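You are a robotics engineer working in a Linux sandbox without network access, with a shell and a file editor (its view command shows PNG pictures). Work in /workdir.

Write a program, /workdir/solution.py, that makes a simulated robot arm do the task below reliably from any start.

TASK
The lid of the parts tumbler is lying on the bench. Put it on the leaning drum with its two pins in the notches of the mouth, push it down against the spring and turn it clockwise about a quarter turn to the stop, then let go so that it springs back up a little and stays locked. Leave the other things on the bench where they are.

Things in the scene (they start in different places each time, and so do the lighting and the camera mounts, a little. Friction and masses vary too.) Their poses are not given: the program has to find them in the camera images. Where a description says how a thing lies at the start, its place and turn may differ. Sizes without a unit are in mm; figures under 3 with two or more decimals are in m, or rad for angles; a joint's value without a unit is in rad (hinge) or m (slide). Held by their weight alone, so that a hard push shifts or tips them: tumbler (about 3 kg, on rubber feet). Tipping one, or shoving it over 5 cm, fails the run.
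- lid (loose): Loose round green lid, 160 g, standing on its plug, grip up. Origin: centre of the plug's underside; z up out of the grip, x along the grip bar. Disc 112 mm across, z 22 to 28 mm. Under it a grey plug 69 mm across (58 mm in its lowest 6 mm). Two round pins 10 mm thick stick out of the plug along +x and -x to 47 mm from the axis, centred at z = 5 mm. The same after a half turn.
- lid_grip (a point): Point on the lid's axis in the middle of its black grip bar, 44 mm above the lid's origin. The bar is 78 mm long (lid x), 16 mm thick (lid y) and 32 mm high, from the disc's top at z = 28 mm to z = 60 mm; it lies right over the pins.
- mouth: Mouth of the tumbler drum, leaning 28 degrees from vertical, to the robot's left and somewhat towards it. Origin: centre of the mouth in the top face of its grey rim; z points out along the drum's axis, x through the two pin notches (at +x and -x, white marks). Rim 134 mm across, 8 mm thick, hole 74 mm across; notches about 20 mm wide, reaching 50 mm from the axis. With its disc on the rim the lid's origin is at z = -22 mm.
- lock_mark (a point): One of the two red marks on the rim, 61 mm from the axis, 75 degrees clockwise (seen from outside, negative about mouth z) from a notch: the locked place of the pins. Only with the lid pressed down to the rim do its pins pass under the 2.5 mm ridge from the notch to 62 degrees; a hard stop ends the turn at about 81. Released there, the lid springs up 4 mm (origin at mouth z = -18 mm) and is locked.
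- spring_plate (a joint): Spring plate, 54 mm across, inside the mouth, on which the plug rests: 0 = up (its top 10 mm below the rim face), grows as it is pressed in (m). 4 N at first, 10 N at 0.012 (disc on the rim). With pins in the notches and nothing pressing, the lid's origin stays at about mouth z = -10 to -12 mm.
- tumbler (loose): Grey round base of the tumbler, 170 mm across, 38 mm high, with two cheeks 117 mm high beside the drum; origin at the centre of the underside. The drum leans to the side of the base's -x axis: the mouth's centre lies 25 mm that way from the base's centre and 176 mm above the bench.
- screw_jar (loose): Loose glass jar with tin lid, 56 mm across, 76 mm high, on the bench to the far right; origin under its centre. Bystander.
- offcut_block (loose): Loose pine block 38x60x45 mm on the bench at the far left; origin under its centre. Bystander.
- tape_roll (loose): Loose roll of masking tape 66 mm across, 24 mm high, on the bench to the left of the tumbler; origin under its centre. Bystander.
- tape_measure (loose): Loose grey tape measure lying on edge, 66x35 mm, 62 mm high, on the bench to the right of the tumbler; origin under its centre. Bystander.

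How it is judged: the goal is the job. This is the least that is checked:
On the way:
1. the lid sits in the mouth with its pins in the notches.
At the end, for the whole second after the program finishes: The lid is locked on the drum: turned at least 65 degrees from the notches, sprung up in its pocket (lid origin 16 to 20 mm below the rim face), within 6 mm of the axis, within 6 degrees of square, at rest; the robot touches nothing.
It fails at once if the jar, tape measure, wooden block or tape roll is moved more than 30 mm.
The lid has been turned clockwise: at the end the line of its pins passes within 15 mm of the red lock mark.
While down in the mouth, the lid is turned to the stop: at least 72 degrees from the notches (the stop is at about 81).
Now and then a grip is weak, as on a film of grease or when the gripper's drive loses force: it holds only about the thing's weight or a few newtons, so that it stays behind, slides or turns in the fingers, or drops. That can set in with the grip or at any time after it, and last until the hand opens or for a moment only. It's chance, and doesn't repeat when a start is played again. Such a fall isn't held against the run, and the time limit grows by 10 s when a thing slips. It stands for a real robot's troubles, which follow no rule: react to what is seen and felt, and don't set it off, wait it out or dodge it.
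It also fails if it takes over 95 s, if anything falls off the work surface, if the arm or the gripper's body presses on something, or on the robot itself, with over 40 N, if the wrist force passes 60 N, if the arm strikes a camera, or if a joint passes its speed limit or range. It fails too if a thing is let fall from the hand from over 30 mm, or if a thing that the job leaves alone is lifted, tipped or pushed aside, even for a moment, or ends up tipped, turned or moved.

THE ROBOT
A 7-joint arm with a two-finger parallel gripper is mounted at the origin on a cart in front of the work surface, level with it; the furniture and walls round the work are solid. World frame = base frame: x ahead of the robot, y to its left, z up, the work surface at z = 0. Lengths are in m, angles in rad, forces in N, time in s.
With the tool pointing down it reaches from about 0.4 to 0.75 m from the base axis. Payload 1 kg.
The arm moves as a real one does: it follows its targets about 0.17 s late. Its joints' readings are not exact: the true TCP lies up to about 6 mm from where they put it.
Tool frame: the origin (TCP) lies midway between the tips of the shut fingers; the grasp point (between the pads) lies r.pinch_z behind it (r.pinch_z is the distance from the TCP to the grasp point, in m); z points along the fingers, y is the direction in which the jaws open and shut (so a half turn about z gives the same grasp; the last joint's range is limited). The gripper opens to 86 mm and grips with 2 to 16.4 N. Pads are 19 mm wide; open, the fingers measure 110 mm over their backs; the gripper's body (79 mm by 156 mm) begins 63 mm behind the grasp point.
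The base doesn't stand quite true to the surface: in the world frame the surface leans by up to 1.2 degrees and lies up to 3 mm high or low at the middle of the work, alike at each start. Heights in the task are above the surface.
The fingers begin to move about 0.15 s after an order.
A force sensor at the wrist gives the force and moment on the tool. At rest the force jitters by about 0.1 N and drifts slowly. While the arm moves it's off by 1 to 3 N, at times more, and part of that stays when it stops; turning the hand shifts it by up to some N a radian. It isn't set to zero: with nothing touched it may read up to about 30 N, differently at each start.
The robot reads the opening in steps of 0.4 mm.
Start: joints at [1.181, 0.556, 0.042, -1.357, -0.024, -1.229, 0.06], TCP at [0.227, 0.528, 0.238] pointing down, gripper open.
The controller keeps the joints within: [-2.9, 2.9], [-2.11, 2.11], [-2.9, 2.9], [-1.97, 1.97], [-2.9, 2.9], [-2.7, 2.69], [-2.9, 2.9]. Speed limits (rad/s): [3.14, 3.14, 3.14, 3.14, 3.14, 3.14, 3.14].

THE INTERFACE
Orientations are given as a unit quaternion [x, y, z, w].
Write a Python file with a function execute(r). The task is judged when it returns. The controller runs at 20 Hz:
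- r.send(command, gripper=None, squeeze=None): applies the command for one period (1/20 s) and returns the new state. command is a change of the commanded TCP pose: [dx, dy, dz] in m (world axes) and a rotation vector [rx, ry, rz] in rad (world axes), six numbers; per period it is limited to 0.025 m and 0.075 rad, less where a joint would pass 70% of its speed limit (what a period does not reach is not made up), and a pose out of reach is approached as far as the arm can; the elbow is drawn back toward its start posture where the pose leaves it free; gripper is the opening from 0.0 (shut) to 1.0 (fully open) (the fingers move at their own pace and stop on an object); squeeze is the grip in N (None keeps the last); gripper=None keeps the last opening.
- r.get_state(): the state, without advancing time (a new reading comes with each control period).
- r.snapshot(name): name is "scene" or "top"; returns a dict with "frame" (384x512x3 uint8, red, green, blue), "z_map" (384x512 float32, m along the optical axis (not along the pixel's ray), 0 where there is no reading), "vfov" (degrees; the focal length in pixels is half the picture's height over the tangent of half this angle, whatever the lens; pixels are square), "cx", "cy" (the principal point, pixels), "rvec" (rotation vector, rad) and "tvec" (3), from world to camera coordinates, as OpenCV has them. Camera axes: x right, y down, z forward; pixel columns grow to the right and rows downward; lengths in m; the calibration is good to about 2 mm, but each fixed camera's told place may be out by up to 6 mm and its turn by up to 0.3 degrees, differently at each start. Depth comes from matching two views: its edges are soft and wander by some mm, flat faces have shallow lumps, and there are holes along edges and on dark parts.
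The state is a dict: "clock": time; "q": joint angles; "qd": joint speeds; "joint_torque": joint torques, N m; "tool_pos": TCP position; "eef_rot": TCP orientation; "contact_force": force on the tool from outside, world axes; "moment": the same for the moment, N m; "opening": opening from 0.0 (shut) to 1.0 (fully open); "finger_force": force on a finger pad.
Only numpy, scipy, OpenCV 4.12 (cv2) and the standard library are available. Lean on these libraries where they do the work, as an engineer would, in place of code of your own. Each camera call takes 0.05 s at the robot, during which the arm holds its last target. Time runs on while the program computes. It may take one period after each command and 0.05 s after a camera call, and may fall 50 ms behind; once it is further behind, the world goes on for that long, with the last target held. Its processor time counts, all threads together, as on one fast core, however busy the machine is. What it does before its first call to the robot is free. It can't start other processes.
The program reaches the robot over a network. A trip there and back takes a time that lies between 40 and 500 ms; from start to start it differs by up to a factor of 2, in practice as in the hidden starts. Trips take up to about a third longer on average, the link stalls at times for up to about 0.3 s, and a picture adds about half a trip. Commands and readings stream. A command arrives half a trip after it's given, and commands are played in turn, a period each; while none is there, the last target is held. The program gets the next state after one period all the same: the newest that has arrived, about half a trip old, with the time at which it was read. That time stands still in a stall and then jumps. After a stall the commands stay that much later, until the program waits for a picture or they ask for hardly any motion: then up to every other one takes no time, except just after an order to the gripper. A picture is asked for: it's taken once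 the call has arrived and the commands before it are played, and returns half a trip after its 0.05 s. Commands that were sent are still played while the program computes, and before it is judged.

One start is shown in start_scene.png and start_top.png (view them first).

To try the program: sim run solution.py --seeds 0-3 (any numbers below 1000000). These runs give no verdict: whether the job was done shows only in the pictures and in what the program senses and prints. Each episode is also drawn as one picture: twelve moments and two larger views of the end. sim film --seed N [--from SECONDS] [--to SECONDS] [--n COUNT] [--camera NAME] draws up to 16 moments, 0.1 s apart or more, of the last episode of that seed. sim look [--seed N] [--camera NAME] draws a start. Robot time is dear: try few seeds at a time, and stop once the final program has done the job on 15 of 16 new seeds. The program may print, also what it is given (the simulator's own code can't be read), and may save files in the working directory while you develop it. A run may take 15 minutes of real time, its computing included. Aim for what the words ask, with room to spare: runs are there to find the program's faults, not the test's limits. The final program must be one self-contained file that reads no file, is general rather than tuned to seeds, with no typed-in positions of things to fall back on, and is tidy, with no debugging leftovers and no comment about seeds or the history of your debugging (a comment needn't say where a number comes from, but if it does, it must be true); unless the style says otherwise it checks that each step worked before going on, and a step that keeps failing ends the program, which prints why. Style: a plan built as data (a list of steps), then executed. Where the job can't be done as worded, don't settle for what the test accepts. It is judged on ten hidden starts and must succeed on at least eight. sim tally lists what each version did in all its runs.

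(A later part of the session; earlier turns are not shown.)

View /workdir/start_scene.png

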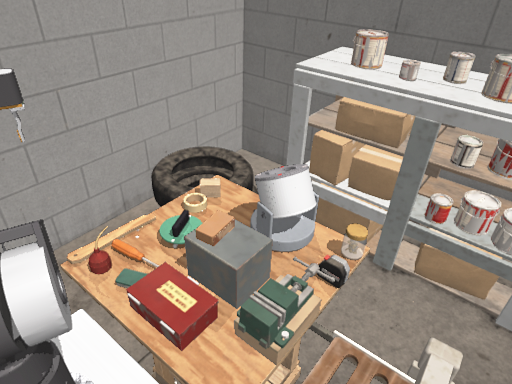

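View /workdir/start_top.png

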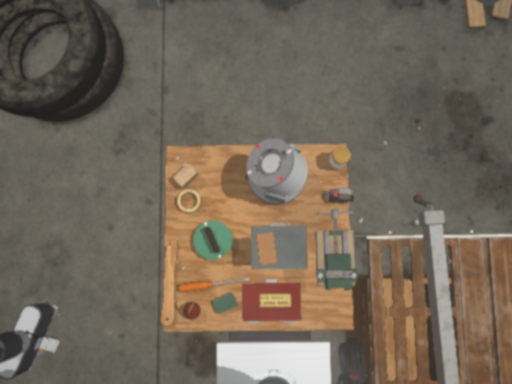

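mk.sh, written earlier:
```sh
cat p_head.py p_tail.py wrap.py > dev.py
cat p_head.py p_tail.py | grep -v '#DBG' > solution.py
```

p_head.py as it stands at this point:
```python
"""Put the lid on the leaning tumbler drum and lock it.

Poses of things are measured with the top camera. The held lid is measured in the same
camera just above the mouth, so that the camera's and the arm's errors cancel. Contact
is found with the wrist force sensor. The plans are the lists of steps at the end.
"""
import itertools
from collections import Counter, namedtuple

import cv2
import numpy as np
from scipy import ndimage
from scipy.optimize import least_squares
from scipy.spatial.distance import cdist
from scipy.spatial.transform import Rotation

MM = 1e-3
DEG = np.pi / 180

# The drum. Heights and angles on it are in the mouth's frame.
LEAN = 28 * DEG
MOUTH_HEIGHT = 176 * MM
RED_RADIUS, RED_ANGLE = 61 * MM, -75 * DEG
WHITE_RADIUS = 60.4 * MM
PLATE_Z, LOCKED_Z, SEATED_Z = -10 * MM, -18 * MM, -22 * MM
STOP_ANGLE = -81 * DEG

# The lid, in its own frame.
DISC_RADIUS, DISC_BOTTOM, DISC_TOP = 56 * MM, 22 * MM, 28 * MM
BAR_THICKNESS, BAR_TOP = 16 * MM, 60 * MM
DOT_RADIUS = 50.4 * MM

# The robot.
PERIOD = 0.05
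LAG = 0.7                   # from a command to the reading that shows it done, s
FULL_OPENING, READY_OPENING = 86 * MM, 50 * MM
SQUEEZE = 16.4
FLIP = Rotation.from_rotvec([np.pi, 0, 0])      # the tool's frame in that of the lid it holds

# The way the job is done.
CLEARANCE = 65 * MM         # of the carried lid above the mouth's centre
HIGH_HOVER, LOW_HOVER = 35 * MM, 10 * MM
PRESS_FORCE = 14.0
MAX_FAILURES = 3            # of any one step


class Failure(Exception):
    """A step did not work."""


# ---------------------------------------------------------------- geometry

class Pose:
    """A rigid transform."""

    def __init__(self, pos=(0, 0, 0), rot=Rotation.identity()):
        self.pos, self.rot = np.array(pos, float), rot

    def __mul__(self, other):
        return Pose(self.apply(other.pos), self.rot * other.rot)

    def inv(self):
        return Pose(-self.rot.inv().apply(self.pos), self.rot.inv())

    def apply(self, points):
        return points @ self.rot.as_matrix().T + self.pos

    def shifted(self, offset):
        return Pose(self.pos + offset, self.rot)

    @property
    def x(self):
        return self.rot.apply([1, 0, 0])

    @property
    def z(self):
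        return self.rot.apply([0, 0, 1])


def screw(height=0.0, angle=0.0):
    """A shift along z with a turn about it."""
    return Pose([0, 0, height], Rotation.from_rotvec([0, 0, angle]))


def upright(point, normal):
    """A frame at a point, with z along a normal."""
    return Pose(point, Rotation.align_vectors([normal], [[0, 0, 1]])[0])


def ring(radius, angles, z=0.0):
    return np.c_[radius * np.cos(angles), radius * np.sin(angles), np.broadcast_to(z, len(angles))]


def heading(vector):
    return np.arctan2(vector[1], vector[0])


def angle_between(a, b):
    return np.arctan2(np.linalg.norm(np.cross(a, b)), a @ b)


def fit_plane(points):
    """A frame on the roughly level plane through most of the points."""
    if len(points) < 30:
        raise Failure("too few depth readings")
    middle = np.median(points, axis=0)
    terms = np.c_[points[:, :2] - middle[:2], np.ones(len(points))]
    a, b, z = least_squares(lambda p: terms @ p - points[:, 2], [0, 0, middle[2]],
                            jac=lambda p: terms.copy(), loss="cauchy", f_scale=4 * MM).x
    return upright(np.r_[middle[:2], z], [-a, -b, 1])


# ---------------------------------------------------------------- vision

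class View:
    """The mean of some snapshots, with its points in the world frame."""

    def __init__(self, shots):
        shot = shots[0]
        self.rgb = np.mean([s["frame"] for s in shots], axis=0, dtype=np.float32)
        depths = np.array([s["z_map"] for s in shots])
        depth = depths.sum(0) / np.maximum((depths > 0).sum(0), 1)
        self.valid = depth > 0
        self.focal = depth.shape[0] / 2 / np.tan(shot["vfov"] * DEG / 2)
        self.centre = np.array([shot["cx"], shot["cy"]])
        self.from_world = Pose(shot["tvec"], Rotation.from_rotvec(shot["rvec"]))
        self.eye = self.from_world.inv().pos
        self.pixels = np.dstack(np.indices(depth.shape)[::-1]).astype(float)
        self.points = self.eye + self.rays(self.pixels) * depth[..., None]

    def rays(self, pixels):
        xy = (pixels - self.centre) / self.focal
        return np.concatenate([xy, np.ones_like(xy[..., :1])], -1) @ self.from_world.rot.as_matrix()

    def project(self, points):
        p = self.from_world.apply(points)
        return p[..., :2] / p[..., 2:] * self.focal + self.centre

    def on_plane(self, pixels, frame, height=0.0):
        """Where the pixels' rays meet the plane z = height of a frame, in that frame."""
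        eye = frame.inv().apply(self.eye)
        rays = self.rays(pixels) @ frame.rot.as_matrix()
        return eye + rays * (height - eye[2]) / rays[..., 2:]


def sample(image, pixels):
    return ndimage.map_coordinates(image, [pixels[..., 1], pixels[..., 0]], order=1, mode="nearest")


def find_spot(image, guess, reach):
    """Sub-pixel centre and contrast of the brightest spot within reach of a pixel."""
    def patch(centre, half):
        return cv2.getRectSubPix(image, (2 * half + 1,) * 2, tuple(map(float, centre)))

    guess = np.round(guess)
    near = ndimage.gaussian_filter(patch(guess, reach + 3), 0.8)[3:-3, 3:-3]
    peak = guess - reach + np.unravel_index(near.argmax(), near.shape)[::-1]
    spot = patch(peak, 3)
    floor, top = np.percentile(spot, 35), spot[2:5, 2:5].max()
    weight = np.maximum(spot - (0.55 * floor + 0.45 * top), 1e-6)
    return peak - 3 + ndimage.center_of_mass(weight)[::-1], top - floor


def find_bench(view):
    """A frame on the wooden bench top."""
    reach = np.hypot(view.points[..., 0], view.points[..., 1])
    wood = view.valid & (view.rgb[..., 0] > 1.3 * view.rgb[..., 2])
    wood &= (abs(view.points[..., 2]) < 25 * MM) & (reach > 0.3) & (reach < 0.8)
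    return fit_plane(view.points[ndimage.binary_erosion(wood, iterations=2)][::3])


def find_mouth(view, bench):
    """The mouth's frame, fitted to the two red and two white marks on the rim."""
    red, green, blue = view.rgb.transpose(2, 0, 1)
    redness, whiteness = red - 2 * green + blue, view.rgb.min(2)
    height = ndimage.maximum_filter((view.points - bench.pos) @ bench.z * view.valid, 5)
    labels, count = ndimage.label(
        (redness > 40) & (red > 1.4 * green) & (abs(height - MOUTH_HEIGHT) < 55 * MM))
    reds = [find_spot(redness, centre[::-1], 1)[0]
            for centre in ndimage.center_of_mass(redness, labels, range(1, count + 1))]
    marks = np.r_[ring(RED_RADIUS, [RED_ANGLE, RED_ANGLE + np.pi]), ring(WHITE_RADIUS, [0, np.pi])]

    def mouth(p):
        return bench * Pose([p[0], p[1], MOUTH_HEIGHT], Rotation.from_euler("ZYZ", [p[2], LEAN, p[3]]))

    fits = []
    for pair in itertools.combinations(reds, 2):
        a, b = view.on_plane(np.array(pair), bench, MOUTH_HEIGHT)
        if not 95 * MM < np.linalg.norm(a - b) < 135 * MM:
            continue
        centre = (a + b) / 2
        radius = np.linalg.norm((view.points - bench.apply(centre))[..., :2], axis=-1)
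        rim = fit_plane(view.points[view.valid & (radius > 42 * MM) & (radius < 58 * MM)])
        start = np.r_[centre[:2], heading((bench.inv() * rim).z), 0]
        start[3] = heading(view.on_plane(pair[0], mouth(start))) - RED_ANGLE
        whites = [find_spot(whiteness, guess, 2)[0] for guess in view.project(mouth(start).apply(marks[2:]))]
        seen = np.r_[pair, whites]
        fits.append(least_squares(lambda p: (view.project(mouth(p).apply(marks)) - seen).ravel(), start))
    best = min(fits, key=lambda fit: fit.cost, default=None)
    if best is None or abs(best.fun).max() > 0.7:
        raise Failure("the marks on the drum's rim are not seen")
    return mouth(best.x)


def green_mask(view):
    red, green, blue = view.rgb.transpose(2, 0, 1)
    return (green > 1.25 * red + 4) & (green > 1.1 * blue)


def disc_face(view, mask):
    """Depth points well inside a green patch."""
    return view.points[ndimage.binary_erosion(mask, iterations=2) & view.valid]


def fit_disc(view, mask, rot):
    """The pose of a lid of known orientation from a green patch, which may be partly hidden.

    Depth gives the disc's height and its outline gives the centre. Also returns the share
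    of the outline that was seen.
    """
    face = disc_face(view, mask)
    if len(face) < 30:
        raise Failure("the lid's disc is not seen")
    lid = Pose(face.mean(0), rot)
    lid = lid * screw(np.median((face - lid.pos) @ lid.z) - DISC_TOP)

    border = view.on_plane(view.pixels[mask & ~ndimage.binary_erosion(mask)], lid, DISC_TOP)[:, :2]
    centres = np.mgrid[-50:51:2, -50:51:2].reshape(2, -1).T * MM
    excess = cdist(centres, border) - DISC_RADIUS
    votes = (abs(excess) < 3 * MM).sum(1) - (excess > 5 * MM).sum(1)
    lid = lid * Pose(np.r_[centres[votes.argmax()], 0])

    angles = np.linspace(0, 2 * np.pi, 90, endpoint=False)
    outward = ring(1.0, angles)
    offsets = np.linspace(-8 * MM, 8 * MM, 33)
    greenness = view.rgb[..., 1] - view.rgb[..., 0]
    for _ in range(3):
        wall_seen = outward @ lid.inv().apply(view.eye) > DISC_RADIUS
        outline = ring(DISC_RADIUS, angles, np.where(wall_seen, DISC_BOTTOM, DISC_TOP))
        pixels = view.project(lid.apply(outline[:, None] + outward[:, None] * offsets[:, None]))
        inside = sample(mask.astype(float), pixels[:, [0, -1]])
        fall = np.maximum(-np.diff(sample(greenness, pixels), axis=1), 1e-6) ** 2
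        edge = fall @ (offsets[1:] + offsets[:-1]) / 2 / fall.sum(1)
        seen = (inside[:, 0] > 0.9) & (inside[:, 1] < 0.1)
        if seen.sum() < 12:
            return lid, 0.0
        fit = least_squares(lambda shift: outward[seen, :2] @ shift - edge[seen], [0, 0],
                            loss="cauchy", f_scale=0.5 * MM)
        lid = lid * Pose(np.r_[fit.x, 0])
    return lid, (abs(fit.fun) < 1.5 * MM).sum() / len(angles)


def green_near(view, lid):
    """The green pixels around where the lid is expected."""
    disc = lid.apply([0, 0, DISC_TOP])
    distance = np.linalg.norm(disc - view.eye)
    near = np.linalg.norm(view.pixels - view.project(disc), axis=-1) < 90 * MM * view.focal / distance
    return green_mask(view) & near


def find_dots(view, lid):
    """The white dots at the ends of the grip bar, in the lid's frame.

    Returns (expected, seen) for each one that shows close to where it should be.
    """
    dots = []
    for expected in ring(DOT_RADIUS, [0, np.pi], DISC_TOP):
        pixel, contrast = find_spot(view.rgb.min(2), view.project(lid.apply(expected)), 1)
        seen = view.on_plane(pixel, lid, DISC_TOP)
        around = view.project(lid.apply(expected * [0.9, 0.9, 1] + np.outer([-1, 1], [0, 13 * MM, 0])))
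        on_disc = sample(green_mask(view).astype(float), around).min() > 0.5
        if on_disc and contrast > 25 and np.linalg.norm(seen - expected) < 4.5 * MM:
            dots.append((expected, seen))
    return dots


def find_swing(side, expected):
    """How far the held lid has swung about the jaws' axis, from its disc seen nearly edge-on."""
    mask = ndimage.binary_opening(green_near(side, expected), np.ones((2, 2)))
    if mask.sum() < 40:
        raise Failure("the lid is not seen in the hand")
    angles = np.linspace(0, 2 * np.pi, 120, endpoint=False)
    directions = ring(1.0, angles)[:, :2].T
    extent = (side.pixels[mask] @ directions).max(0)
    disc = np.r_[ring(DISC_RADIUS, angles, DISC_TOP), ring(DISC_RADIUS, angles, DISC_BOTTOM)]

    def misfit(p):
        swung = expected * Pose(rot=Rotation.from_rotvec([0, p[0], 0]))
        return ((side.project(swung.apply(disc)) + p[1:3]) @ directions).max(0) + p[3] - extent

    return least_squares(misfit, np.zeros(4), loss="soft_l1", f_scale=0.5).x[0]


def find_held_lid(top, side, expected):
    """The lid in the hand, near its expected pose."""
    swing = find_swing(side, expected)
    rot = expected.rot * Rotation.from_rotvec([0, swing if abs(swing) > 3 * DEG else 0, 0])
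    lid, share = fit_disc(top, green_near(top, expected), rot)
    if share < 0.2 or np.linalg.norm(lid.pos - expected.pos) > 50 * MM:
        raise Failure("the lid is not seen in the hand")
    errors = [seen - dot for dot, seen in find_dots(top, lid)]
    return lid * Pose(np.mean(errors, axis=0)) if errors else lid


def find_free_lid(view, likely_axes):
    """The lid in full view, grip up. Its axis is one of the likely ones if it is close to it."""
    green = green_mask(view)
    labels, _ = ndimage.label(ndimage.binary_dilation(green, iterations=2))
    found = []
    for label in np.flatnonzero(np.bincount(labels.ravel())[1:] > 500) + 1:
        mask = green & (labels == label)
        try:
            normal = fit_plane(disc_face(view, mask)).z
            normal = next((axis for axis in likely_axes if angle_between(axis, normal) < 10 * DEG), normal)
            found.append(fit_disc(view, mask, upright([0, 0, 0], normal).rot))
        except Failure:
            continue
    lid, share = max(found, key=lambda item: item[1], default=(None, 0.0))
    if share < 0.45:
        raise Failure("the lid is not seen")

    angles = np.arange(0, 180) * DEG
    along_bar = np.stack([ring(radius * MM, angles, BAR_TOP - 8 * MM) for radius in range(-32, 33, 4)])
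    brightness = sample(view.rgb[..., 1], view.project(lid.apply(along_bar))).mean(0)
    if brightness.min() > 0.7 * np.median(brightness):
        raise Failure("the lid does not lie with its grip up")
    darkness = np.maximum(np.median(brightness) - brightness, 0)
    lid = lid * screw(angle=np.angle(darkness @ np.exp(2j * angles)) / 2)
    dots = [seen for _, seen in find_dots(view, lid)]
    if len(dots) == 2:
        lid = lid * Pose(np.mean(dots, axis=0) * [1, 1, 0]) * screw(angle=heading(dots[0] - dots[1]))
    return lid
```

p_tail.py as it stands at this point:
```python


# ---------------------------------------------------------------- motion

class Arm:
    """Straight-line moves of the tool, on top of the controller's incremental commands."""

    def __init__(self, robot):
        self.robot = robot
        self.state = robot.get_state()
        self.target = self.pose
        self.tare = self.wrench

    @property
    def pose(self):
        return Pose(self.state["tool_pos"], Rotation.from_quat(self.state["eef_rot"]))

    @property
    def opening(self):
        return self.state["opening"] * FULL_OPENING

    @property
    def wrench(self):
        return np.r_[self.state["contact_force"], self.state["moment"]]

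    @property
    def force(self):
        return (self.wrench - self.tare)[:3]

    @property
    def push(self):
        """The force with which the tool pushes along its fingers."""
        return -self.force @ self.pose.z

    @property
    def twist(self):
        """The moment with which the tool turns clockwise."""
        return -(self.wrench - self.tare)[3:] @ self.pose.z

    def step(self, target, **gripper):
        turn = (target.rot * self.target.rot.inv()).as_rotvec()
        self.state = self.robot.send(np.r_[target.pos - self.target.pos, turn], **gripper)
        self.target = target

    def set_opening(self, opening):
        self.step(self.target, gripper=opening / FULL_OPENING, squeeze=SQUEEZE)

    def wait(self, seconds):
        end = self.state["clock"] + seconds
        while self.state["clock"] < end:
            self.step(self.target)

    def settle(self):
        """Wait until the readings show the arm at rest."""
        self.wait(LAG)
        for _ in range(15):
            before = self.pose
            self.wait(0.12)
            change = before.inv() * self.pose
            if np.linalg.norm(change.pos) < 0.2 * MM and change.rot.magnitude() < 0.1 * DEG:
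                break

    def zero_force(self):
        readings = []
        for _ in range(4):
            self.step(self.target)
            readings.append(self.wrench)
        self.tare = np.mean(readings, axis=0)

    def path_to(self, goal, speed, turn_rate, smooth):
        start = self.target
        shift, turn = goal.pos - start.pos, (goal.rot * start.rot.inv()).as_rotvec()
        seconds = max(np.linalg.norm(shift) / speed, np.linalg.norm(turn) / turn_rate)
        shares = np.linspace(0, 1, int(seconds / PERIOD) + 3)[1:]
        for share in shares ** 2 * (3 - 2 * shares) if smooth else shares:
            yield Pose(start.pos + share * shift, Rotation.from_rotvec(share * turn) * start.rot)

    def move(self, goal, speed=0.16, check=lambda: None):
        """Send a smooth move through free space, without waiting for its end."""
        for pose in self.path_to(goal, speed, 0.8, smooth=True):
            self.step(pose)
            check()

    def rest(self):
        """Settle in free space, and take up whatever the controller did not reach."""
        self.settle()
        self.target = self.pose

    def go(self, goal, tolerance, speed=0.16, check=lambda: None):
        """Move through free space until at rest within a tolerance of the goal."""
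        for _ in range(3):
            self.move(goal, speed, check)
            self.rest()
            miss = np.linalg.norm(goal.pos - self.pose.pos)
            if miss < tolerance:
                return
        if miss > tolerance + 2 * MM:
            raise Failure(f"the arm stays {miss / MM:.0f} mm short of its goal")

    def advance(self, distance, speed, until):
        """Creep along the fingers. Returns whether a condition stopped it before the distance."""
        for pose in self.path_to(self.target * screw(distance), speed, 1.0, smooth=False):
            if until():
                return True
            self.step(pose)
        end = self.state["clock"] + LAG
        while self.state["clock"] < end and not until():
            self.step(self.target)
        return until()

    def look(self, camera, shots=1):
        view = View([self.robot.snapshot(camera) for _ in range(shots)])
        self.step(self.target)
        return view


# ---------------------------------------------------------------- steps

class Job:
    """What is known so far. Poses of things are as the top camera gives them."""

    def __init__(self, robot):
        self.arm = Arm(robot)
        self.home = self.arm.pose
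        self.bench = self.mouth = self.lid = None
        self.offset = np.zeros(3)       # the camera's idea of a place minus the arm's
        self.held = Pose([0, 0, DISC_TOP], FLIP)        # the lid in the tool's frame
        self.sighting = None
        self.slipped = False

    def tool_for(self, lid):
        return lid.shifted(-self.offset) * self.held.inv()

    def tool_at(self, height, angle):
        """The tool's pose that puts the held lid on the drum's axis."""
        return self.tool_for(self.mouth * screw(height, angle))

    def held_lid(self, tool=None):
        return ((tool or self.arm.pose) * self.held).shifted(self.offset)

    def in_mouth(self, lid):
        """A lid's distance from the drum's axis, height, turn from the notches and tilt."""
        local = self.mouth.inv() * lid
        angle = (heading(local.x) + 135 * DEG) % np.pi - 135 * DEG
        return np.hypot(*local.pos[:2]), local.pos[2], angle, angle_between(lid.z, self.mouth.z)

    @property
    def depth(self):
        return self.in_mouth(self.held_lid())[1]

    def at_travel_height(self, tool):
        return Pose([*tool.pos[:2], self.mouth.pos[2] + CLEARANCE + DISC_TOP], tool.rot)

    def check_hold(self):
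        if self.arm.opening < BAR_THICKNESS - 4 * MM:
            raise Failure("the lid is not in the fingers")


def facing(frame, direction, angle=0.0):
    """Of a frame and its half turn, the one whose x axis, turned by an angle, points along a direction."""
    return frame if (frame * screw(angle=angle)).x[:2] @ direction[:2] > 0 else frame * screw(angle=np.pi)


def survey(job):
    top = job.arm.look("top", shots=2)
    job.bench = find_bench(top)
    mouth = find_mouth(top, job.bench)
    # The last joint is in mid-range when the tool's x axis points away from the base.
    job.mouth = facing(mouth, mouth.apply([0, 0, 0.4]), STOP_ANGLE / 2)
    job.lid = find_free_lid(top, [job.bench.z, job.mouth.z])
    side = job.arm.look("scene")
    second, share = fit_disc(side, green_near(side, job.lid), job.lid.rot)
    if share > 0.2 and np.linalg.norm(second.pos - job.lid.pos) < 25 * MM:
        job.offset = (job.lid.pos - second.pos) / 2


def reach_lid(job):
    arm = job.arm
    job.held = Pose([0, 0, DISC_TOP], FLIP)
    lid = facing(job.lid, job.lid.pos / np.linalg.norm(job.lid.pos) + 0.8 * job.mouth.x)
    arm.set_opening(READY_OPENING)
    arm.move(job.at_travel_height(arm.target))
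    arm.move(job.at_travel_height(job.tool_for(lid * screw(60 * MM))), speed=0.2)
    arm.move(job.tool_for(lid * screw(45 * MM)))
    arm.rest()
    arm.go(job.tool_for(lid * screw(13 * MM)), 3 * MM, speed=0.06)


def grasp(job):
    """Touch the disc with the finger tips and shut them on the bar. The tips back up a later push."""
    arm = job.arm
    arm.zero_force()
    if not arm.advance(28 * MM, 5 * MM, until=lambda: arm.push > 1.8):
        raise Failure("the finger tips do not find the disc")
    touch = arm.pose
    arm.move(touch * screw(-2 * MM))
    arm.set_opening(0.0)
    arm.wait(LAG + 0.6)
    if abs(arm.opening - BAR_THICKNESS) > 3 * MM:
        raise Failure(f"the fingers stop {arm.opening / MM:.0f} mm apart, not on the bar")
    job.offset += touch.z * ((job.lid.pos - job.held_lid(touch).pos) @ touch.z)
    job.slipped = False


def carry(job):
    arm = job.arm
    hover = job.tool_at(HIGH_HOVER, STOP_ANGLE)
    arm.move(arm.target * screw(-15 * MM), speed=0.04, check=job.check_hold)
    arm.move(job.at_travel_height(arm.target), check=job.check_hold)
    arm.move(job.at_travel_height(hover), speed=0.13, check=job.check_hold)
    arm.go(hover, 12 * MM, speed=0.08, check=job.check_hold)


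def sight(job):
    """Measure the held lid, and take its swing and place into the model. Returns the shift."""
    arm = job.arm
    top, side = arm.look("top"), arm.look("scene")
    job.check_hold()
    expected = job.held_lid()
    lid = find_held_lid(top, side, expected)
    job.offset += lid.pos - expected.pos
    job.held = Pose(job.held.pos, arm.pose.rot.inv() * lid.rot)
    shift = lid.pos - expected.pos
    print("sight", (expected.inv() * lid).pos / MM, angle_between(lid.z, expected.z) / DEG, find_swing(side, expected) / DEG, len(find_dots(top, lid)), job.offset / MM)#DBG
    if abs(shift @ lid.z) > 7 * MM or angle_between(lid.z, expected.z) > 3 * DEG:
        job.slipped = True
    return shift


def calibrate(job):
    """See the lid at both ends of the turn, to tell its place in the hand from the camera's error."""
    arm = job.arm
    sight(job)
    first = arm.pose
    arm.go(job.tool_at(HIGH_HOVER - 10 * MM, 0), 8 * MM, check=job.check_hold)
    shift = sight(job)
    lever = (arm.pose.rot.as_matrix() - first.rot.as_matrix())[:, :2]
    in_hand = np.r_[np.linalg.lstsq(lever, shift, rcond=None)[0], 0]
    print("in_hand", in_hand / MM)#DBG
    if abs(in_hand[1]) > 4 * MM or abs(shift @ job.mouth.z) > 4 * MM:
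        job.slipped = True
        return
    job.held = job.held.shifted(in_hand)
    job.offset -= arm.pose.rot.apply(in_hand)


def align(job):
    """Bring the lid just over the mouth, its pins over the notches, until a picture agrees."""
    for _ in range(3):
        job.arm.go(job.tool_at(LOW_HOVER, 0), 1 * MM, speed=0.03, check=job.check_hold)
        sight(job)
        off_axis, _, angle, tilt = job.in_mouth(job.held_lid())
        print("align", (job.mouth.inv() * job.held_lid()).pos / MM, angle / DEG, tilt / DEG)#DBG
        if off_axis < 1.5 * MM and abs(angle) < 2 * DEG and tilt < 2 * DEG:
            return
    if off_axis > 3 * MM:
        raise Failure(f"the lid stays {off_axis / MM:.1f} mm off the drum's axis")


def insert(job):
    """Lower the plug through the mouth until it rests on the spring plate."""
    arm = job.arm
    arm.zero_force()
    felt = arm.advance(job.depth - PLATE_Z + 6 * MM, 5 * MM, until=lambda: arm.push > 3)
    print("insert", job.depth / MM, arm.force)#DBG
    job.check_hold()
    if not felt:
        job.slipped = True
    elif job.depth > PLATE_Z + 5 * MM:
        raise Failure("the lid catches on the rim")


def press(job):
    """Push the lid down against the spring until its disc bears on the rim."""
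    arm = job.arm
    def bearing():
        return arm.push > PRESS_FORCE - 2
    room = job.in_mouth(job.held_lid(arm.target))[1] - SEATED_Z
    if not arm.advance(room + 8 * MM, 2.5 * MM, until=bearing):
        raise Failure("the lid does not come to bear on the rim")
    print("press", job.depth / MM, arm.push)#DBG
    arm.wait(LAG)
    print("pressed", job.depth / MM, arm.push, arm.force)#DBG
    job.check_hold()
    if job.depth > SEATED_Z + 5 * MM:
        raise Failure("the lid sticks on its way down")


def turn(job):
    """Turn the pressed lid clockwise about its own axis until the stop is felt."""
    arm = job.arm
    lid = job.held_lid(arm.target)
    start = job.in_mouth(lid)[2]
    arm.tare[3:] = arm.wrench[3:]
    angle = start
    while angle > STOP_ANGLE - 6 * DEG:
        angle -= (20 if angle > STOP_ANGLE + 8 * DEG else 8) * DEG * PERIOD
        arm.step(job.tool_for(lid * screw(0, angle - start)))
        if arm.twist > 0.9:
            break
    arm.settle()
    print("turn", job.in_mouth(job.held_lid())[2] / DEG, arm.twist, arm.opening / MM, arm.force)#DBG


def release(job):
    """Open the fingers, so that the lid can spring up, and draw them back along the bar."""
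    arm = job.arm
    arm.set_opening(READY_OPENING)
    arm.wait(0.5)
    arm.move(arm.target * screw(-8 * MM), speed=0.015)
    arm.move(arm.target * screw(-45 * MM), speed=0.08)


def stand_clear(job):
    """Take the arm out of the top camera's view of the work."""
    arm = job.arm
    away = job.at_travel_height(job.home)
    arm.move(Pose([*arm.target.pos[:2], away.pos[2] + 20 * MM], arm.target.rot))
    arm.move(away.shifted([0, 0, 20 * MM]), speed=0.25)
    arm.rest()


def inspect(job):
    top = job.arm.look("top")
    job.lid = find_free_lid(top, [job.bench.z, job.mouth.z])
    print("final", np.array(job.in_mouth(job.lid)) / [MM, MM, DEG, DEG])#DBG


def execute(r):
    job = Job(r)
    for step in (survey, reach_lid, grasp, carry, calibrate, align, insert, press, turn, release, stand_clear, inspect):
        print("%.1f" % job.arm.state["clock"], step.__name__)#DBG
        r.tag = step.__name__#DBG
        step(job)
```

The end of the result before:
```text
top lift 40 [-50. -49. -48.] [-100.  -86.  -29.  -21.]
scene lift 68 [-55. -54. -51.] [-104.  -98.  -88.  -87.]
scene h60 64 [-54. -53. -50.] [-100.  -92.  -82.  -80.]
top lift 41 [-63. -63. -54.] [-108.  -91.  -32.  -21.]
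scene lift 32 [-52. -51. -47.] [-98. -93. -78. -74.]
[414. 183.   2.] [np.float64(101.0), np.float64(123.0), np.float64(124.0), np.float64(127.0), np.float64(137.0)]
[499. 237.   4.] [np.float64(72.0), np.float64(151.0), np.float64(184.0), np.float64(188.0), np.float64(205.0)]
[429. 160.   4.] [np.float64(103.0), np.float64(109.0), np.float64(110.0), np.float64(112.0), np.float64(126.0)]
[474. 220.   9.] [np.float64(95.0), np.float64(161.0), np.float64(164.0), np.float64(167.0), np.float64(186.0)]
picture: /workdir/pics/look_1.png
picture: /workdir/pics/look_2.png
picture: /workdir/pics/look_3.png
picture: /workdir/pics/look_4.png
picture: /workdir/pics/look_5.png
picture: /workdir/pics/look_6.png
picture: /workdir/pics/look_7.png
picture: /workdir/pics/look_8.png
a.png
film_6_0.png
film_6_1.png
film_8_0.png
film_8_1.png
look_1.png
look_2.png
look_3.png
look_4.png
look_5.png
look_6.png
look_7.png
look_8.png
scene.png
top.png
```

```bash
cd /workdir; python3 -c "
import cv2,numpy as np
a=[cv2.imread('pics/look_%d.png'%i) for i in range(1,9)];print(a[0].shape);h,w=a[0].shape[:2]
a=[cv2.resize(x[int(h*.3):int(h*.9),int(w*.28):int(w*.73)],(450,450)) for x in a]
cv2.imwrite('pics/a.png',np.vstack([np.hstack(a[:4]),np.hstack(a[4:])]))"
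```

View /workdir/pics/a.png

```text
(384, 512, 3)
```

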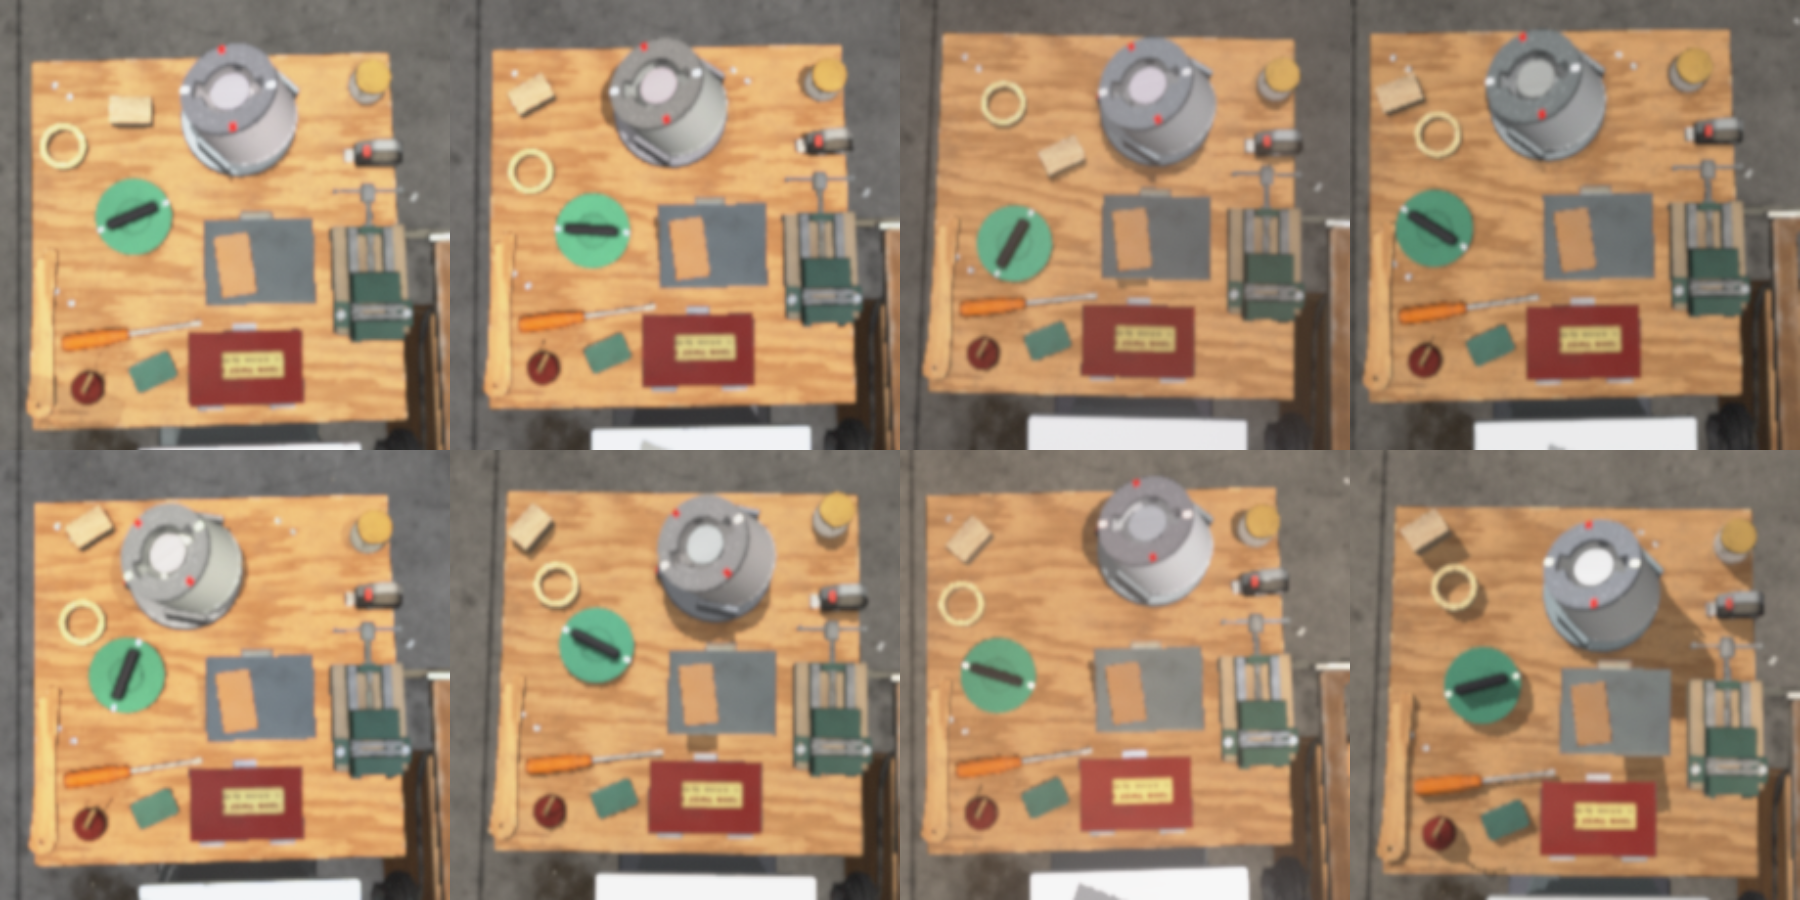

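```bash
cd /workdir; python3 - <<'E'
s=open('p_head.py').read()
s=s.replace("from collections import Counter, namedtuple","from collections import Counter")
s=s.replace("PLATE_Z, LOCKED_Z, SEATED_Z = -10 * MM, -18 * MM, -22 * MM","PLATE_Z, SEATED_Z = -10 * MM, -22 * MM")
a=s.index('def find_held_lid');b=s.index('def find_free_lid')
s=s[:a]+'''def find_held_lid(top, expected):
    """The lid in the hand, near its expected place and in its expected orientation."""
    lid, share = fit_disc(top, green_near(top, expected), expected.rot)
    if share < 0.2 or np.linalg.norm(lid.pos - expected.pos) > 50 * MM:
        raise Failure("the lid is not seen in the hand")
    errors = [seen - dot for dot, seen in find_dots(top, lid)]
    return lid * Pose(np.mean(errors, axis=0)) if errors else lid


'''+s[b:]
a=s.index('# The way the job');b=s.index('\n\nclass Failure')
s=s[:a]+'''# The way the job is done.
CLEARANCE = 65 * MM         # of the carried lid above the mouth's centre
HIGH_HOVER, MID_HOVER, LOW_HOVER = 35 * MM, 22 * MM, 7 * MM
BEARING_FORCE = 12.0        # more than the spring alone gives, N
STOP_TWIST = 0.35           # more than friction alone gives, N m
MAX_FAILURES = 3            # of any one step
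'''+s[b:]
open('p_head.py','w').write(s)

s=open('p_tail.py').read()
s=s[:s.index('# ---------------------------------------------------------------- steps')]
s=s.replace('''    @property
    def force(self):
        return (self.wrench - self.tare)[:3]

''','').replace("-self.force @ self.pose.z","-(self.wrench - self.tare)[:3] @ self.pose.z")
s=s.replace('''    def advance(self, distance, speed, until):
        """Creep along the fingers. Returns whether a condition stopped it before the distance."""
        for pose in self.path_to(self.target * screw(distance), speed, 1.0, smooth=False):
''','''    def creep(self, shift, speed, until):
        """Move slowly until a condition holds. Returns whether it did within the shift."""
        for pose in self.path_to(self.target.shifted(shift), speed, smooth=False):
''').replace("def path_to(self, goal, speed, turn_rate, smooth)","def path_to(self, goal, speed, smooth)").replace("/ turn_rate)","/ TURN_RATE)").replace("speed, 0.8, smooth","speed, smooth")
s+='''# ---------------------------------------------------------------- steps

class Job:
    """What is known so far. Poses of things are as the top camera gives them."""

    def __init__(self, robot):
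        self.arm = Arm(robot)
        self.home = self.arm.pose
        self.bench = self.mouth = self.lid = None
        self.offset = np.zeros(3)       # the camera's idea of a place minus the arm's
        self.held = IDEAL_HOLD          # the lid in the tool's frame
        self.stop_felt = False

    def tool_for(self, lid):
        return lid.shifted(-self.offset) * self.held.inv()

    def tool_at(self, height, angle):
        """The tool's pose that puts the held lid on the drum's axis."""
        return self.tool_for(self.mouth * screw(height, angle))

    def held_lid(self, tool=None):
        return ((tool or self.arm.pose) * self.held).shifted(self.offset)

    def fit_of(self, lid=None):
        """How a lid, by default the held one, lies in the mouth."""
        lid = lid or self.held_lid()
        local = self.mouth.inv() * lid
        angle = (heading(local.x) + 135 * DEG) % np.pi - 135 * DEG
        return Fit(np.hypot(*local.pos[:2]), local.pos[2], angle, angle_between(lid.z, self.mouth.z))

    def at_travel_height(self, tool):
        return Pose([*tool.pos[:2], self.mouth.pos[2] + CLEARANCE + DISC_TOP], tool.rot)

    def holding(self):
        return abs(self.arm.opening - BAR_THICKNESS) < 3 * MM

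    def check_hold(self):
        if not self.holding():
            raise Failure("the bar has slipped in the fingers")

    def sight_lid(self, check_swing=False):
        """Measure where the lid sits in the hand."""
        top = self.arm.look("top")
        expected = self.held_lid()
        if check_swing:
            swing = find_swing(self.arm.look("scene"), expected)
            print("  swing %.1f" % (swing / DEG))#DBG
            if abs(swing) > 3 * DEG:
                expected = expected * Pose(rot=Rotation.from_rotvec([0, swing, 0]))
        self.check_hold()
        lid = find_held_lid(top, expected)
        print("  sight", (expected.inv() * lid).pos / MM, len(find_dots(top, lid)), "in mouth", (self.mouth.inv() * lid).pos / MM)#DBG
        self.held = self.arm.pose.inv() * lid.shifted(-self.offset)

    def swing(self):
        return angle_between(self.held.z, IDEAL_HOLD.z)


def facing(frame, direction, angle=0.0):
    """Of a frame and its half turn, the one whose x axis, turned by an angle, points along a direction."""
    return frame if (frame * screw(angle=angle)).x[:2] @ direction[:2] > 0 else frame * screw(angle=np.pi)


def next_plan(job):
    """The steps that remain, given where the free lid was last seen."""
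    fit = job.fit_of(job.lid)
    print("  lid", job.lid.pos / MM, np.array(fit) / [MM, MM, DEG, DEG], "offset", job.offset / MM, "lean %.0f" % (heading(job.mouth.z) / DEG))#DBG
    if fit.off_axis > 8 * MM or not SEATED_Z - 6 * MM < fit.height < PLATE_Z + 5 * MM:
        outward = job.lid.pos / np.linalg.norm(job.lid.pos)
        job.lid = facing(job.lid, outward + (job.mouth * screw(angle=STOP_ANGLE)).x)
        return FETCH
    if fit.height < PLATE_Z - 3 * MM and fit.angle < (-70 if job.stop_felt else -77) * DEG:
        print(f"The lid is locked, {-fit.angle / DEG:.0f} degrees from the notches.")
        return []
    job.lid = facing(job.lid, job.mouth.x, -fit.angle)
    return REGRIP


def survey(job):
    """Find the drum and the lid. The two cameras err independently, so the lid is put between them."""
    top = job.arm.look("top", shots=2)
    job.bench = find_bench(top)
    mouth = find_mouth(top, job.bench)
    # The last joint is in mid-range when the tool's x axis points away from the base.
    job.mouth = facing(mouth, mouth.apply([0, 0, 0.4]), 0.7 * STOP_ANGLE)
    job.lid = find_free_lid(top, [job.bench.z, job.mouth.z])
    side = job.arm.look("scene")
    second, share = fit_disc(side, green_near(side, job.lid), job.lid.rot)
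    if share > 0.2 and np.linalg.norm(second.pos - job.lid.pos) < 25 * MM:
        job.offset = (job.lid.pos - second.pos) / 2
    return next_plan(job)


def reach_lid(job):
    """Bring the open fingers down on both sides of the bar."""
    arm = job.arm
    job.held = IDEAL_HOLD
    above = job.tool_for(job.lid * screw(50 * MM))
    arm.set_opening(READY_OPENING)
    arm.move(job.at_travel_height(above), speed=0.25)
    arm.move(above, speed=0.2)
    arm.rest()
    arm.go(job.tool_for(job.lid * screw(11 * MM)), 3 * MM, speed=0.07)


def grasp(job):
    """Touch the disc with the finger tips and shut them on the bar. The tips back up a later push."""
    arm = job.arm
    arm.zero_force()
    if not arm.creep(-26 * MM * job.lid.z, 5 * MM, until=lambda: arm.push > 1.8):
        raise Failure("the finger tips do not find the disc")
    touch = arm.pose
    height_error = (job.lid.pos - job.held_lid().pos) @ job.lid.z
    print("  touch", height_error / MM)#DBG
    arm.move(touch * screw(-2.5 * MM))
    arm.wait(0.2)
    arm.set_opening(0.0)
    arm.wait(LAG + 0.4)
    print("  grip", arm.opening / MM, arm.state["finger_force"], arm.push, (touch.inv() * arm.pose).pos / MM)#DBG
    job.check_hold()
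    if arm.state["finger_force"] < SQUEEZE / 2:
        raise Failure("the grip is weak")
    job.offset += height_error * job.lid.z


def carry(job):
    """Lift the lid clear of everything and take it over the mouth."""
    arm = job.arm
    hover = job.tool_at(HIGH_HOVER, STOP_ANGLE)
    arm.move(arm.target * screw(-15 * MM), speed=0.04, check=job.check_hold)
    arm.move(job.at_travel_height(arm.target), check=job.check_hold)
    arm.move(job.at_travel_height(hover), speed=0.14, check=job.check_hold)
    arm.go(hover, 12 * MM, speed=0.08, check=job.check_hold)


def calibrate(job):
    """See the lid at both ends of the turn, to tell its place in the hand from the camera's error."""
    arm = job.arm
    job.sight_lid()
    first_tool, first_hold = arm.pose, job.held
    arm.go(job.tool_at(MID_HOVER, 0), 8 * MM, check=job.check_hold)
    job.sight_lid(check_swing=True)
    across = job.mouth.rot.as_matrix()[:, :2]
    lever = (arm.pose.rot.as_matrix() - first_tool.rot.as_matrix()).T @ across
    change = job.held.pos - first_hold.pos
    error = across @ np.linalg.lstsq(lever, change, rcond=None)[0]
    held = job.held.shifted(-arm.pose.rot.inv().apply(error))
    print("  calib", error / MM, held.pos / MM, change / MM)#DBG
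    if job.swing() < 3 * DEG and abs(change[2]) < 5 * MM and abs(held.pos[1]) < 4 * MM:
        job.offset += error
        job.held = held


def align(job):
    """Bring the lid just over the mouth, its pins over the notches, until a picture agrees."""
    for _ in range(3):
        job.arm.go(job.tool_at(LOW_HOVER, 0), 1.2 * MM, speed=0.03, check=job.check_hold)
        job.sight_lid()
        fit = job.fit_of()
        if fit.off_axis < 1.6 * MM and abs(fit.angle) < 2 * DEG and fit.tilt < 2 * DEG:
            return
    if fit.off_axis > 3 * MM:
        raise Failure(f"the lid stays {fit.off_axis / MM:.1f} mm off the drum's axis")


def insert(job):
    """Lower the plug and pins through the mouth until the spring plate is felt."""
    arm = job.arm
    arm.zero_force()
    travel = job.fit_of().height - PLATE_Z + 20 * MM
    felt = arm.creep(-travel * job.mouth.z, 5 * MM, until=lambda: arm.push > 3 or not job.holding())
    print("  insert", job.fit_of().height / MM, job.mouth.rot.inv().apply((arm.wrench - arm.tare)[:3]))#DBG
    job.check_hold()
    if not felt:
        raise Failure("the spring plate is not felt")
    if job.fit_of().height > PLATE_Z + 5.5 * MM:
        raise Failure("the lid catches on the rim")
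    if job.swing() > 5 * DEG:
        print("The lid has swung in the fingers: leaving it in the notches to grip it afresh.")
        return LET_GO


def press(job):
    """Push the lid down against the spring until its disc bears on the rim."""
    arm = job.arm
    felt = arm.creep(-35 * MM * job.mouth.z, 3 * MM, until=lambda: arm.push > BEARING_FORCE or not job.holding())
    job.check_hold()
    if not felt:
        raise Failure("the lid does not come to bear on the rim")
    job.sight_lid()
    fit = job.fit_of()
    print("  pressed", arm.push)#DBG
    if fit.height > SEATED_Z + 5 * MM or fit.off_axis > 6 * MM:
        raise Failure("the lid is not down in the mouth")


def turn(job):
    """Turn the pressed lid clockwise about the drum's axis until the stop is felt."""
    arm = job.arm
    arm.tare[3:] = arm.wrench[3:]
    axis = Pose(job.pivot(), job.mouth.rot)
    start_tool = axis.inv() * arm.target
    start = angle = job.fit_of(job.held_lid(arm.target)).angle
    while angle > STOP_ANGLE - 4 * DEG and arm.twist < 2 * STOP_TWIST and job.holding():
        angle -= (22 if angle > STOP_ANGLE + 6 * DEG else 9) * DEG * PERIOD
        arm.step(axis * screw(angle=angle - start) * start_tool)
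    arm.settle()
    pried = max(arm.opening - BAR_THICKNESS, 0) / PAD_WIDTH
    reached = job.fit_of().angle + pried
    print("  turn", job.fit_of().angle / DEG, reached / DEG, arm.twist, arm.opening / MM, job.mouth.rot.inv().apply((arm.wrench - arm.tare)[:3]))#DBG
    job.check_hold()
    if reached > STOP_ANGLE + 6 * DEG:
        raise Failure(f"the lid sticks at {-reached / DEG:.0f} degrees")
    if arm.twist < STOP_TWIST:
        raise Failure("the stop is not felt")
    job.stop_felt = True


def release(job):
    """Let the lid spring up. The fingers only part fully once their tips are off the disc."""
    arm = job.arm
    arm.move(Pose(arm.pose.pos, arm.target.rot) * screw(-1 * MM), speed=0.02)
    arm.set_opening(arm.opening + 5 * MM)
    arm.wait(0.4)
    arm.move(arm.target * screw(-10 * MM), speed=0.015)
    arm.wait(0.2)
    arm.set_opening(READY_OPENING)
    arm.move(arm.target * screw(-40 * MM), speed=0.06)


def stand_clear(job):
    """Take the arm out of the top camera's view of the work."""
    arm = job.arm
    arm.move(job.at_travel_height(arm.target).shifted([0, 0, 20 * MM]))
    arm.move(job.at_travel_height(job.home).shifted([0, 0, 20 * MM]), speed=0.27)
    arm.rest()


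def inspect(job):
    """See where the lid is now."""
    job.lid = find_free_lid(job.arm.look("top"), [job.bench.z, job.mouth.z])
    return next_plan(job)


def back_out(job):
    """Lift the held lid off the mouth for another try."""
    arm = job.arm
    arm.move(arm.target.shifted((HIGH_HOVER - job.fit_of().height) * job.mouth.z), speed=0.04, check=job.check_hold)
    arm.rest()
    arm.go(job.tool_at(HIGH_HOVER, STOP_ANGLE), 12 * MM, check=job.check_hold)


# ---------------------------------------------------------------- plans

# A step that returns a plan puts it in the place of the steps that remain.
START = [survey]
LET_GO = [release, stand_clear, inspect]
LOCK = [press, turn, *LET_GO]
PLACE = [calibrate, align, insert, *LOCK]
FETCH = [reach_lid, grasp, carry, *PLACE]
REGRIP = [reach_lid, grasp, *LOCK]
PLACE_AGAIN = [back_out, *PLACE]

# What follows a failed step: (with the lid still in the fingers, without it).
RECOVERY = {
    survey: (START, START),
    reach_lid: (LET_GO, LET_GO),
    grasp: (LET_GO, LET_GO),
    carry: (PLACE_AGAIN, LET_GO),
    calibrate: (PLACE_AGAIN, LET_GO),
    align: (PLACE_AGAIN, LET_GO),
    insert: (PLACE_AGAIN, LET_GO),
    back_out: (PLACE_AGAIN, LET_GO),
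    press: (PLACE_AGAIN, LET_GO),
    turn: (LET_GO, LET_GO),
    inspect: ([inspect], [inspect]),
}


def execute(r):
    job = Job(r)
    plan, failures = list(START), Counter()
    while plan:
        step = plan.pop(0)
        print("%.1f" % job.arm.state["clock"], step.__name__)#DBG
        r.tag = step.__name__#DBG
        try:
            new_plan = step(job)
        except Failure as why:
            failures[step] += 1
            print(f"Step {step.__name__} failed: {why}.")
            if failures[step] >= MAX_FAILURES:
                print("It keeps failing: giving up.")
                return
            job.arm.settle()
            new_plan = RECOVERY[step][0 if job.holding() else 1]
        if new_plan is not None:
            plan = list(new_plan)
'''
# the press picture only checks; the turn keeps the calibrated hold
s=s.replace('''    job.sight_lid()
    fit = job.fit_of()
    print("  pressed", arm.push)#DBG
''','''    fit = job.fit_of(find_held_lid(arm.look("top"), job.held_lid()))
    print("  pressed", arm.push, np.array(fit) / [MM, MM, DEG, DEG], job.fit_of().height / MM)#DBG
''')
s=s.replace('''    axis = Pose(job.pivot(), job.mouth.rot)
    start_tool = axis.inv() * arm.target
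    start = angle = job.fit_of(job.held_lid(arm.target)).angle
''','''    lid = job.held_lid(arm.target)
    start = angle = job.fit_of(lid).angle
''').replace("arm.step(axis * screw(angle=angle - start) * start_tool)","arm.step(job.tool_for(lid * screw(angle=angle - start)))").replace("clockwise about the drum's axis","clockwise about its axis")
s=s.replace('''class Job:''','''IDEAL_HOLD = Pose([0, 0, DISC_TOP], Rotation.from_rotvec([np.pi, 0, 0]))    # finger tips on the disc
Fit = namedtuple("Fit", "off_axis height angle tilt")


class Job:''')
open('p_tail.py','w').write(s)
s=open('p_head.py').read()
s=s.replace("import Counter","import Counter, namedtuple")
s=s.replace('''FLIP = Rotation.from_rotvec([np.pi, 0, 0])      # the tool's frame in that of the lid it holds
''','''PAD_WIDTH = 19 * MM
TURN_RATE = 0.9             # of the hand in free space, rad/s
''')
open('p_head.py','w').write(s)
E
sh mk.sh; sim run dev.py --seeds 2-5
```

```text
seed 2: ran (74.22 s)
  peaks (forces smoothed over 0.04 s; joint_speed as a share of its limit): {'wrist_N': 21.22, 'joint_speed': 0.4}
  printed:
    0.0 survey
      lid [474.28 219.47   9.63] [ 290.2  -125.68   16.66   28.  ] offset [ 3.28 -2.9   2.32] lean 43
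    2.2 reach_lid
    8.4 grasp
      touch 1.6817980140150381
      grip 19.12931961655366 5.150331553668366 9.583975785704054 [-0.91 -0.85  0.1 ]
    Step grasp failed: the bar has slipped in the fingers.
    14.3 release
    16.8 stand_clear
    21.2 inspect
      lid [471.46 218.93   9.44] [ 290.72 -126.99   17.14   28.  ] offset [ 3.28 -2.9   2.32] lean 43
    22.1 reach_lid
    28.2 grasp
      touch 1.4576822023624902
      grip 15.880944587327566 25.51845491810127 10.121150910149156 [-1.   -1.63  0.07]
    33.4 carry
    39.3 calibrate
      sight [-2.55  9.12  0.55] 0 in mouth [ 8.18  3.72 35.48]
      swing -1.8
      sight [ 5.05 -9.23  0.25] 1 in mouth [ 5.02 -9.27 22.22]
      calib [ 1.62  7.41 -3.35] [-5.3  -1.3  27.15] [ 5.41  9.31 -0.3 ]
    45.4 align
      sight [-0.95  0.31  0.56] 1 in mouth [-0.93  0.13  7.47]
    49.4 insert
      insert -9.903740972685426 [0.4  0.89 3.09]
    54.0 press
      pressed 15.956525951316163 [  1.09 -20.62  -0.     0.49] -22.282009411908
    59.3 turn
      turn -84.1825359607438 -82.36473476289694 0.8136733244131757 16.602805704933367 [ 0.01  0.48 16.08]
    64.9 release
    67.5 stand_clear
    71.5 inspect
      lid [610.72 -10.91 163.94] [  0.82 -17.24 -77.83   0.  ] offset [4.92 4.5  0.42] lean 43
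    The lid is locked, 78 degrees from the notches.
    log data/r_15174783.pkl
seed 3: ran (52.43 s)
  peaks (forces smoothed over 0.04 s; joint_speed as a share of its limit): {'wrist_N': 23.55, 'joint_speed': 0.43}
  printed:
    0.0 survey
      lid [428.7  160.33   3.76] [ 304.02 -101.79    2.7    28.  ] offset [-0.31 -2.55  0.99] lean 66
    1.8 reach_lid
    8.7 grasp
      touch -3.1764846546799883
      grip 15.880944587327566 23.99594899040835 9.976966594674083 [-0.78 -2.2   0.11]
    12.8 carry
    19.0 calibrate
      sight [-1.35  0.53  3.43] 1 in mouth [ 0.81  1.4  38.51]
      swing -0.7
      sight [ 1.3  -0.92 -0.87] 1 in mouth [ 1.4  -0.79 21.12]
      calib [-0.71  1.   -0.33] [-1.23  0.74 25.45] [1.35 0.95 0.87]
    24.3 align
      sight [-0.39  0.66  1.75] 1 in mouth [-0.47  0.45  8.93]
    29.0 insert
      insert -6.8862211549450265 [0.18 0.64 3.32]
    33.2 press
      pressed 15.962144009129359 [  1.44 -19.87   0.02   0.23] -19.12634646617739
    37.9 turn
      turn -84.32384071741657 -82.50603951956973 0.7783179290881862 16.602805704933367 [ 1.33  5.35 24.71]
    43.3 release
    45.7 stand_clear
    50.0 inspect
      lid [609.05 -47.65 162.04] [  2.18 -16.32 -77.87   0.  ] offset [-1.09 -1.53 -2.52] lean 66
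    The lid is locked, 78 degrees from the notches.
    log data/r_15151533.pkl
seed 4: ran (54.94 s, 0.05 s of it while the program computed)
  peaks (forces smoothed over 0.04 s; joint_speed as a share of its limit): {'wrist_N': 18.03, 'joint_speed': 0.66}
  printed:
    0.0 survey
      lid [477.69 160.09  -0.99] [ 221.81 -161.77   29.36   28.  ] offset [ 1.11  2.61 -4.44] lean 43
    2.1 reach_lid
    10.3 grasp
      touch -1.5791556851175774
      grip 15.880944587327566 16.2862229347229 -2.1584236928107092 [-0.09 -0.22 -3.28]
    14.9 carry
    20.6 calibrate
      sight [-1.17  2.69 -2.44] 1 in mouth [ 6.58  6.8  31.83]
      swing -0.4
      sight [9.09 5.33 1.19] 1 in mouth [ 9.19  4.95 23.14]
      calib [-7.21  3.01  1.73] [ 6.3   0.15 29.55] [ 9.41 -4.93 -0.89]
    26.6 align
      sight [-0.59  0.54  0.86] 1 in mouth [-0.66  0.57  7.85]
    29.9 insert
      insert -8.818246465746915 [-0.09  0.38  3.11]
    34.5 press
      pressed 15.749132113994353 [  1.68 -21.64  -0.02   0.5 ] -21.32673402444041
    39.8 turn
      turn -84.62611972491636 -81.71990812092717 0.5382773427190881 16.963736263736262 [-1.58  1.24 13.65]
    45.5 release
    48.1 stand_clear
    52.3 inspect
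      lid [628.96  13.88 158.12] [  2.94 -16.95 -78.59   0.  ] offset [-6.13  5.64 -4.29] lean 43
    The lid is locked, 79 degrees from the notches.
    log data/r_15140108.pkl
seed 5: ran (49.97 s)
  peaks (forces smoothed over 0.04 s; joint_speed as a share of its limit): {'wrist_N': 16.53, 'joint_speed': 0.52}
  printed:
    0.0 survey
      lid [438.92 155.2    4.55] [ 219.96 -167.4    -4.65   28.  ] offset [-0.41  0.94  0.45] lean 53
    1.7 reach_lid
    7.3 grasp
      touch -1.5051381597344295
      grip 15.880944587327566 26.172557877434883 11.215471076647026 [-0.65 -1.65  0.1 ]
    11.6 carry
    17.0 calibrate
      sight [-2.65  3.19 -0.83] 1 in mouth [ 2.93  2.99 34.23]
      swing -0.6
      sight [ 4.32 -1.57  0.38] 1 in mouth [ 4.54 -1.59 22.34]
      calib [-2.04  2.86 -0.57] [-1.41  0.14 28.45] [ 4.33  1.58 -0.38]
    22.3 align
      sight [ 0.15  0.1  -0.2 ] 1 in mouth [ 0.17 -0.03  6.76]
    25.8 insert
      insert -9.809770850712606 [-0.    0.75  3.63]
    30.2 press
      pressed 15.259914709490554 [  2.4  -21.7    0.01   0.38] -21.97266321159613
    35.1 turn
      turn -84.33253181911496 -82.51473062126811 0.4886565413109843 16.602805704933367 [-0.88  2.22 14.75]
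    40.6 release
    43.2 stand_clear
    47.4 inspect
      lid [629.29  49.26 158.09] [  1.74 -18.11 -78.77   0.  ] offset [-2.48  3.82 -1.62] lean 53
    The lid is locked, 79 degrees from the notches.
    log data/r_15152492.pkl
seed 2 drawn, picture: /workdir/pics/film_12_2.png
seed 3 drawn, picture: /workdir/pics/film_12_3.png
seed 4 drawn, picture: /workdir/pics/film_12_4.png
seed 5 drawn, picture: /workdir/pics/film_12_5.png
4 run
```

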